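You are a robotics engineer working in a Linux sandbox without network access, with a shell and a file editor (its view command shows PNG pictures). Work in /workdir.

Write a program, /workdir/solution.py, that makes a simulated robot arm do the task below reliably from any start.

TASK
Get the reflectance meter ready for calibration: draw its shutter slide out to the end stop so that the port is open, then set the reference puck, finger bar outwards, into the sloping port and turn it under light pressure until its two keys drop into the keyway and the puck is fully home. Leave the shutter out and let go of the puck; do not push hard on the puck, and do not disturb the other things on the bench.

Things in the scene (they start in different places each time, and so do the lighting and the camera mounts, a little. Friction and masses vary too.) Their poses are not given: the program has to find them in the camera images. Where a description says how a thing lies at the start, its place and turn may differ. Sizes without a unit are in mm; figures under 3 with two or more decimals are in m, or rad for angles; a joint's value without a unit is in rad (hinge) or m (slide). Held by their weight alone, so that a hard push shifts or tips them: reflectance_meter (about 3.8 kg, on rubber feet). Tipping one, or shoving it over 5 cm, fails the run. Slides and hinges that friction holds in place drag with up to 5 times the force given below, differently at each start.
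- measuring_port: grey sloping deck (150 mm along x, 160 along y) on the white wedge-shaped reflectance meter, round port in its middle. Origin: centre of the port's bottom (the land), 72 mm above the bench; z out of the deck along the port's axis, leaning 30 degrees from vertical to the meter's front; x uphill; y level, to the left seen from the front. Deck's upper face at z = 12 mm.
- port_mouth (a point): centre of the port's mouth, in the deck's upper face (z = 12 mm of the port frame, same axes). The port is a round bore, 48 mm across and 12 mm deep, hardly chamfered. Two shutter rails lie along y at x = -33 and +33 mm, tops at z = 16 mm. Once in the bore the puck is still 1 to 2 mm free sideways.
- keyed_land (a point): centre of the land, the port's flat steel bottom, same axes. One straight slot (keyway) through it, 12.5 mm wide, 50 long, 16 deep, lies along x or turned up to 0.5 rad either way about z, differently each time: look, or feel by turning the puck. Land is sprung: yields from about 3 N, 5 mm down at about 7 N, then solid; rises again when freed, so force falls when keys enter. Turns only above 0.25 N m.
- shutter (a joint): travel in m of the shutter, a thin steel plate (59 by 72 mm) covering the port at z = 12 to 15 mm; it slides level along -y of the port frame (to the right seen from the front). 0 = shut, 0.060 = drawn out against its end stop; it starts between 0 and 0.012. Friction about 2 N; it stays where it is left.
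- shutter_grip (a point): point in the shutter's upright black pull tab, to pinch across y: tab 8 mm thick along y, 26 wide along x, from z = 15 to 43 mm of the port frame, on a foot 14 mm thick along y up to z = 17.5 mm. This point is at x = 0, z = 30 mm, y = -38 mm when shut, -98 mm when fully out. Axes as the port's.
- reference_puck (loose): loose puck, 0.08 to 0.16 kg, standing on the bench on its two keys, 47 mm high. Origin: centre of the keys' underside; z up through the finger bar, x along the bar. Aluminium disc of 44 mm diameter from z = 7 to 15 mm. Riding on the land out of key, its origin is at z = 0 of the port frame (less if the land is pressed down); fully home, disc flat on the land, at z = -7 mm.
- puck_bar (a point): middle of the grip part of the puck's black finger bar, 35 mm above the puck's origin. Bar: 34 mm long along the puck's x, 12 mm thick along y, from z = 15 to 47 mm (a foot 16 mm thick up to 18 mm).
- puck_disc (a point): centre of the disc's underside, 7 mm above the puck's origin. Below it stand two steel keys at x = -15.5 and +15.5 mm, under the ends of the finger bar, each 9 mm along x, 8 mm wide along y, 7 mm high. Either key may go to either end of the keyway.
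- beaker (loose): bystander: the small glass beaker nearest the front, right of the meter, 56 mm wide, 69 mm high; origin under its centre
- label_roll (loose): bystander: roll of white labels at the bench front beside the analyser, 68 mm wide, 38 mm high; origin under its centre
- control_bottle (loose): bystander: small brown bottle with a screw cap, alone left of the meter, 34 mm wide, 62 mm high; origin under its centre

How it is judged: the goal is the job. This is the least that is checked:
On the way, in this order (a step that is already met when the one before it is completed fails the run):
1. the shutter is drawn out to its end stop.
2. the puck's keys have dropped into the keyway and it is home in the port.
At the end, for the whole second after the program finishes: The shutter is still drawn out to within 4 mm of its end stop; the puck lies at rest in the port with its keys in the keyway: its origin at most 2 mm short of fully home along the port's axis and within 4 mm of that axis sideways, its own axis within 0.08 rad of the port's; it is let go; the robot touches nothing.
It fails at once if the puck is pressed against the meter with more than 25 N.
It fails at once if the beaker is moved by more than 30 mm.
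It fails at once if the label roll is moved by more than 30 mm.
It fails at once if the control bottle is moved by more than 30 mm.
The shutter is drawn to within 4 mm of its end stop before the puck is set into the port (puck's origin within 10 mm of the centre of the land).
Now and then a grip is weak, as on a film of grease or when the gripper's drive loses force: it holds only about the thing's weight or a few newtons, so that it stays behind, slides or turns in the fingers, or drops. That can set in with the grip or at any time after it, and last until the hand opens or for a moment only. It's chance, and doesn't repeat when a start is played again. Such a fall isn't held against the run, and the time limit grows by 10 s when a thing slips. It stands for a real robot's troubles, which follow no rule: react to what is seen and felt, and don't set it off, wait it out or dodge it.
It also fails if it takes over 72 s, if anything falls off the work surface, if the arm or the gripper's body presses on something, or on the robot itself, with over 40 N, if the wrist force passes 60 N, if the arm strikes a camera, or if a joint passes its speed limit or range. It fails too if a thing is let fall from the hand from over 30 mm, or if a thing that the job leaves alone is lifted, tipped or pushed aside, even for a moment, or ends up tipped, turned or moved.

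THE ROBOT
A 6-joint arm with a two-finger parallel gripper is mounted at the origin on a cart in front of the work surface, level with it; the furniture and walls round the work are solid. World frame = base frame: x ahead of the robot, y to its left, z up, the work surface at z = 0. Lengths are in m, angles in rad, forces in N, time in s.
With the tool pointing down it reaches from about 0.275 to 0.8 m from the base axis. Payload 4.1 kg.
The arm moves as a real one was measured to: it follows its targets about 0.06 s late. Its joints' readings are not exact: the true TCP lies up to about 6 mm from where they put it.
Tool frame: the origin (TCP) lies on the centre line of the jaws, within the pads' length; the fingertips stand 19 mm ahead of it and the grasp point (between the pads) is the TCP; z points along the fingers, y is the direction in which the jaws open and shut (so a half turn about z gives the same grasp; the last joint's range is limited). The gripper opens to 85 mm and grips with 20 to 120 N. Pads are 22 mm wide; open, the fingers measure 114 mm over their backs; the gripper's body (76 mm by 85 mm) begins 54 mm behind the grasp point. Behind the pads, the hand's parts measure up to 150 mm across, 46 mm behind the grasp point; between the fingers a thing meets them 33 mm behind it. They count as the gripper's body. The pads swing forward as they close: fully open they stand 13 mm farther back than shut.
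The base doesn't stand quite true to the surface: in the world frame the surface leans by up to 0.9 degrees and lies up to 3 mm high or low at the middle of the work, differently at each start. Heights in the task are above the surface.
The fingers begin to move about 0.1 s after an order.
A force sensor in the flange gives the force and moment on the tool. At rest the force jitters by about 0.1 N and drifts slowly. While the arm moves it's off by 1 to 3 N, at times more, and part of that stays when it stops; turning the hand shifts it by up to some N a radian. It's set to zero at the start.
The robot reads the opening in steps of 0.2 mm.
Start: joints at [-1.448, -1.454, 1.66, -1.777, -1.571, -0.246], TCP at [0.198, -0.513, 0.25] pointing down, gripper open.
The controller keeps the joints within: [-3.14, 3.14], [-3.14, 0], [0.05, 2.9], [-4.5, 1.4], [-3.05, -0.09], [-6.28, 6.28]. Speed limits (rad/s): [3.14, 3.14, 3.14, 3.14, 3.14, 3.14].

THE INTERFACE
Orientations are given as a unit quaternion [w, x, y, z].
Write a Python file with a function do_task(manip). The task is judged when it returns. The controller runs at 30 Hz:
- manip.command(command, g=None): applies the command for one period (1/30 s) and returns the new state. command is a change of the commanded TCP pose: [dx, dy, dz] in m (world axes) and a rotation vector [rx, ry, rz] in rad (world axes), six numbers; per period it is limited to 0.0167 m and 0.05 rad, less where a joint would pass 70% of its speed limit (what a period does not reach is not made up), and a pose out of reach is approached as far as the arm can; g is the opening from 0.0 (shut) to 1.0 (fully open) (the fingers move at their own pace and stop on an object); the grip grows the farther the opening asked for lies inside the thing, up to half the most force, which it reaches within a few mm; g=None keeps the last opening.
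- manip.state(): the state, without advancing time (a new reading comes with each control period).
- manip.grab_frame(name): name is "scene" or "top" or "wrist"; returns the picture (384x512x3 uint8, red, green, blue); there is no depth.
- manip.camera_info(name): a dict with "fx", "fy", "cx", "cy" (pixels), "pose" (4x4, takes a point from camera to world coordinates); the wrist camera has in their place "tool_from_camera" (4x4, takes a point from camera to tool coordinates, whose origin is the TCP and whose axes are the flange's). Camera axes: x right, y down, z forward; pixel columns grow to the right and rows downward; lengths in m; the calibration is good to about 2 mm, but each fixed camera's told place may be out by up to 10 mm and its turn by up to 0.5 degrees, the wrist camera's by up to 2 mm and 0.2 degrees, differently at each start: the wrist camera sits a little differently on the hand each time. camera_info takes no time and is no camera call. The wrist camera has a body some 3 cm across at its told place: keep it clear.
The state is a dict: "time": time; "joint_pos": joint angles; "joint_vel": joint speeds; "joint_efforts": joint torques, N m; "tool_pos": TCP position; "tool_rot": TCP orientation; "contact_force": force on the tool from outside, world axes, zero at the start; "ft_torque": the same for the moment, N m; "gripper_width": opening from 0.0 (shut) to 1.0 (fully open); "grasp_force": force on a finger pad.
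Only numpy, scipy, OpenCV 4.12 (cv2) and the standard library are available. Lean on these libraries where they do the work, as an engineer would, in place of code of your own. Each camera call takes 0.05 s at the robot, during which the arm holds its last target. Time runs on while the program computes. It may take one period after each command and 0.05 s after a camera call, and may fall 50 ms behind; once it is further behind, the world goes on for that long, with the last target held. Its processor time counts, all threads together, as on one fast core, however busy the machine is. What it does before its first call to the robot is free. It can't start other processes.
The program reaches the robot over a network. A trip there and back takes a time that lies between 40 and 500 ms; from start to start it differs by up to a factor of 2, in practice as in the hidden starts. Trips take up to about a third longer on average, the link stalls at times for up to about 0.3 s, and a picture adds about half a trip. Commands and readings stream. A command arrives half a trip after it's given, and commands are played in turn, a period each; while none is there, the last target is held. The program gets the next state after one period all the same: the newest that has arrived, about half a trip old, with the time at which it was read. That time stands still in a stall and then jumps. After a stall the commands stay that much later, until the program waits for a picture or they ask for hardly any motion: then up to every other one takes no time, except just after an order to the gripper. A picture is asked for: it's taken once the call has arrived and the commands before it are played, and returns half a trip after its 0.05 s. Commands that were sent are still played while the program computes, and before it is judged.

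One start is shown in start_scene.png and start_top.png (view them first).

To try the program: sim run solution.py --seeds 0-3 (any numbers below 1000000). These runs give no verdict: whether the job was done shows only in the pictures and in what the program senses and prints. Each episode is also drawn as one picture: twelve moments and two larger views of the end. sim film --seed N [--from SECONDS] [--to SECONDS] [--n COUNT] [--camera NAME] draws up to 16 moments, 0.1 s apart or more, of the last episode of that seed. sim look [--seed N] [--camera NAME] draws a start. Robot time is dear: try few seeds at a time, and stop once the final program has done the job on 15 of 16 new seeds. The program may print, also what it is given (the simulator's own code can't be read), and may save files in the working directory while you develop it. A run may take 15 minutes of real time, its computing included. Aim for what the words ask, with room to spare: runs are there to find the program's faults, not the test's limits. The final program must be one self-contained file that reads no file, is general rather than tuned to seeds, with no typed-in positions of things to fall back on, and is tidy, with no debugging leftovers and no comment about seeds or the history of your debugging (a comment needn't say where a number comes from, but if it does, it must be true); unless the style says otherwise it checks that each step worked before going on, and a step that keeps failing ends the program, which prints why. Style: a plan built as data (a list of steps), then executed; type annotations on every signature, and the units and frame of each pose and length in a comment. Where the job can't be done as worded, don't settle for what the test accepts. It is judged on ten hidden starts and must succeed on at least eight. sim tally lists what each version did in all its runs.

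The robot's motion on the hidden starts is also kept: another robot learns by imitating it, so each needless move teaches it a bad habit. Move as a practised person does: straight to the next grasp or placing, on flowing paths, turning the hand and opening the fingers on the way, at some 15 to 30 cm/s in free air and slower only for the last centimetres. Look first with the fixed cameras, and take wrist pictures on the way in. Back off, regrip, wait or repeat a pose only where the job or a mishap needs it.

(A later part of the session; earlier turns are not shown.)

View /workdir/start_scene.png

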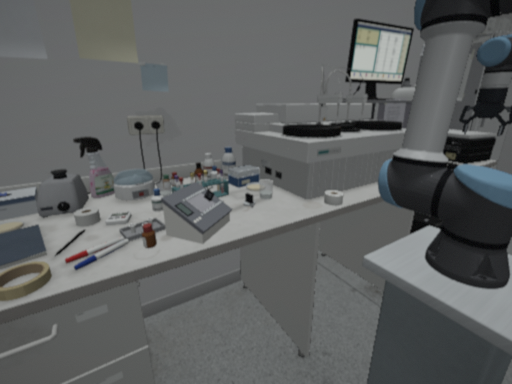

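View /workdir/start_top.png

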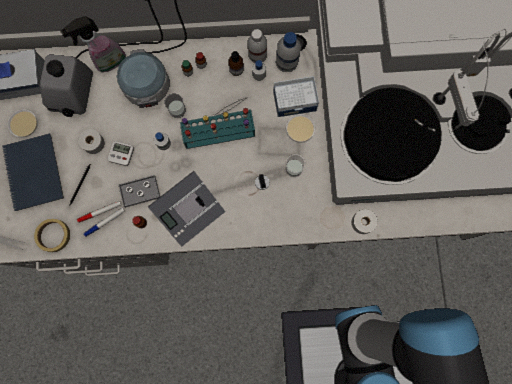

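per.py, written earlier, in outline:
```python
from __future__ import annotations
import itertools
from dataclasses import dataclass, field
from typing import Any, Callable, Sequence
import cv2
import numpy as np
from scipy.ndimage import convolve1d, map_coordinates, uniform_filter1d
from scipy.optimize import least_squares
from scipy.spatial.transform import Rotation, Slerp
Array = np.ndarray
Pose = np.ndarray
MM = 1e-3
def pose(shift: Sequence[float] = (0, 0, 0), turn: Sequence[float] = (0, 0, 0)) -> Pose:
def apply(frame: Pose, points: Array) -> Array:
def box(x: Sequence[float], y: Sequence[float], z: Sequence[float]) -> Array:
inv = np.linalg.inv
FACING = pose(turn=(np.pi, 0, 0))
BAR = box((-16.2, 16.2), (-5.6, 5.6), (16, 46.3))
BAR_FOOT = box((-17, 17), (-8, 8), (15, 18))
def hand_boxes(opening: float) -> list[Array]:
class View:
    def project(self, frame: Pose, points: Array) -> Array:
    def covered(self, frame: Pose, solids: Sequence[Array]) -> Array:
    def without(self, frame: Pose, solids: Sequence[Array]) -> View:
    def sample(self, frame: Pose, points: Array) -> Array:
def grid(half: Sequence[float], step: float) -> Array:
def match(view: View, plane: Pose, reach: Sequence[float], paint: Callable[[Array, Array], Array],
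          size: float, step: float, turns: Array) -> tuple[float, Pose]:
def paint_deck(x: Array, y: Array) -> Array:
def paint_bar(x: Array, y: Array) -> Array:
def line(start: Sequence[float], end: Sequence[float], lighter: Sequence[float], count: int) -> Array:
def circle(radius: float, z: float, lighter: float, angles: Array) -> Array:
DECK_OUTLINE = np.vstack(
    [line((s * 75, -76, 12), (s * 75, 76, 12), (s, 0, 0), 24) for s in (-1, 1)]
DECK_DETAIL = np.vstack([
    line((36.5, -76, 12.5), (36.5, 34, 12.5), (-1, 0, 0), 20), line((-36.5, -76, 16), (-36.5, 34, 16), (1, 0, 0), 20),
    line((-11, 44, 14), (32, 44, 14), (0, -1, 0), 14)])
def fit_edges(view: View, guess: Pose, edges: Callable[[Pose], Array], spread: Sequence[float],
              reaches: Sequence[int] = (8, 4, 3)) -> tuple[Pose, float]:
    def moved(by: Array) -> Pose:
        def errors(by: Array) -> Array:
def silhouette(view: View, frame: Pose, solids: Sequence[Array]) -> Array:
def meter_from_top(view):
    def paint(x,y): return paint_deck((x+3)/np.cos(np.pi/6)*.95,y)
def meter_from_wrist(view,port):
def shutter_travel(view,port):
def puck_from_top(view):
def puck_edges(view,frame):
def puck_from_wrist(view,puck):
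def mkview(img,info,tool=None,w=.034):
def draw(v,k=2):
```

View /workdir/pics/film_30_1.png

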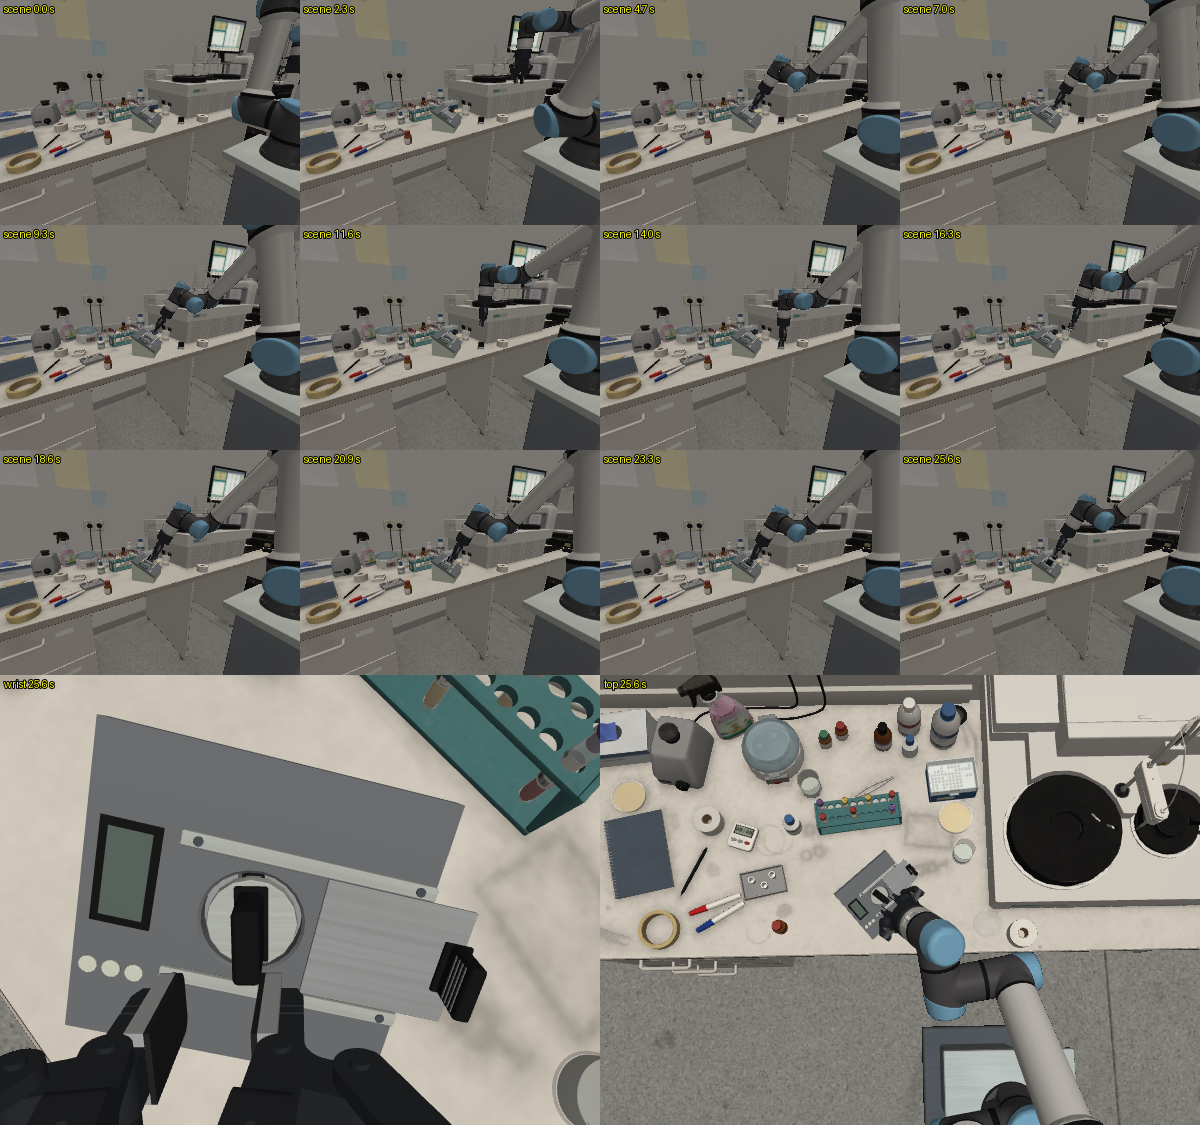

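```bash
cd /workdir; cat > t3.py <<'E'
import per
from per import *
import pickle
np.set_printoptions(suppress=True,linewidth=200,precision=2)
ims=[]
for n in (298040,267100,264837):
    d=pickle.load(open(f'/workdir/d/f{n}.pkl','rb')); P=d['P']; print(n)
    for i in (0,6,7,8,10):
        sh=d['sh'][i]; v=mkview(sh['img'],sh['info'],sh['tool'],sh['w'])
        if 5<i<10: v=v.without(sh['tool'],[box((-24,24),(-24,24),(26,42))])
        Q,q=fit_edges(v,P,lambda _:DECK_OUTLINE,(.01,.01,.01,.01,.01,.03))
        # offsets of single edges from the model, mm
        out=[]
        for a,b,dr in [((75,-76,12),(75,76,12),(1,0,0)),((-75,-76,12),(-75,76,12),(-1,0,0)),((-70,80,12),(70,80,12),(0,1,0)),((-70,-80,12),(-40,-80,12),(0,-1,0)),((40,-80,12),(70,-80,12),(0,-1,0)),
           ((36,-76,12),(36,34,12),(-1,0,0)),((30,-20,16),(30,34,16),(1,0,0)),((-36,-76,16),(-36,34,16),(1,0,0)),((-11,44,13),(32,44,13),(0,-1,0)),((35,46,12),(35,70,12),(1,0,0)),((-13,46,13),(-13,70,13),(-1,0,0)),((-11,72,13),(32,72,13),(0,1,0))]:
            E=line(a,b,dr,20); T,qq=fit_edges(v,Q,lambda _:E,np.r_[np.abs(dr)*.01+1e-7,1e-7,1e-7,1e-7],(4,3))
            out.append((inv(Q)@T)[:3,3]@np.abs(dr)*1e3 if qq>.2 else np.nan)
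        print(i,show(inv(P)@Q),round(q,2),np.array(out))
    ims.append(np.vstack([cv2.resize(d['sh'][i]['img'][180:384,100:270],None,fx=3.5,fy=3.5,interpolation=cv2.INTER_CUBIC) for i in (6,8)]))
cv2.imwrite('o.png',np.hstack(ims)[...,::-1])
E
python t3.py
```

View /workdir/o.png

```text
298040
0 [-0.08 -0.27  0.25  0.1   0.13 -0.03] 0.99 [-0.03  0.04  0.05 -0.02  0.05  0.6   0.87 -0.27  1.66 -0.26 -1.85  1.67]
6 [-0.18 -0.19 -0.17  0.53  0.18 -0.05] 0.86 [-0.    0.02 -0.07 -0.02  0.02  0.77  0.54 -0.48  1.84  0.   -1.53  1.67]
7 [ 0.01 -0.23 -0.26  0.25  0.18 -0.05] 0.83 [-0.     nan  0.04  0.01  0.05  0.7   0.67 -0.22  1.74 -0.12 -1.9   1.72]
8 [ 0.15 -0.68 -0.11  0.    0.35  0.07] 0.78 [ 0.03   nan -0.06  0.18 -0.01 -0.26  0.11   nan  1.65 -0.7    nan  1.69]
10 [-0.3  -0.65 -0.1   0.05  0.47 -0.04] 0.84 [ 0.     nan -0.07   nan  0.14 -0.04  0.13 -0.84  1.79 -0.68 -2.27  1.7 ]
267100
0 [ 0.14  0.01  0.34  0.12 -0.02 -0.11] 0.95 [-0.    0.16 -0.03 -0.15 -0.    0.32  0.66 -0.37  1.64 -0.67 -2.14  1.61]
6 [-0.09 -0.17  0.    0.3  -0.17 -0.07] 0.84 [-0.02  0.04  0.01  0.07 -0.03  0.77  0.66 -0.43  1.77 -0.27 -1.56  1.67]
7 [ 0.02 -0.06 -0.26  0.35 -0.26 -0.08] 0.81 [ 0.01   nan -0.    0.02 -0.07  0.77  0.73 -0.35  1.79 -0.05 -1.9   1.7 ]
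8 [-0.04  0.06 -0.18  0.37 -0.16 -0.17] 0.75 [-0.02   nan  0.12 -0.02 -0.01  0.56  0.66 -0.38  1.74 -0.2    nan  1.72]
10 [-0.38 -0.05 -0.08  0.28 -0.11 -0.15] 0.82 [-0.    0.19 -0.02  0.02  0.05  0.72  0.69 -0.37  1.78 -0.21 -1.74  1.7 ]
264837
0 [-0.67  1.01  0.27  0.16 -0.16 -0.5 ] 0.78 [-0.    0.03 -0.05 -0.02 -0.08  0.43  0.73 -0.47  1.79 -0.26 -1.79  1.74]
6 [-0.06 -0.22  0.21  0.11 -0.37 -0.1 ] 0.63 [ 0.03 -0.02 -0.08 -0.02   nan  0.65  0.55 -0.23  1.72 -0.24 -1.91  1.62]
7 [-0.09 -0.26  0.11  0.04 -0.23  0.11] 0.6 [-0.03   nan  0.    0.19   nan  0.45  0.54 -0.56  1.74 -0.13 -1.53  1.65]
8 [-0.02 -0.52  0.15  0.26 -0.28 -0.09] 0.6 [ 0.04 -0.     nan  0.09 -0.07  0.48  0.58 -0.48  1.71 -0.11   nan  1.75]
10 [-0.45 -0.53  0.19  0.28 -0.38 -0.09] 0.66 [-0.    0.1   0.02  0.04   nan  0.61  0.68 -0.41  1.74 -0.16   nan  1.63]
```

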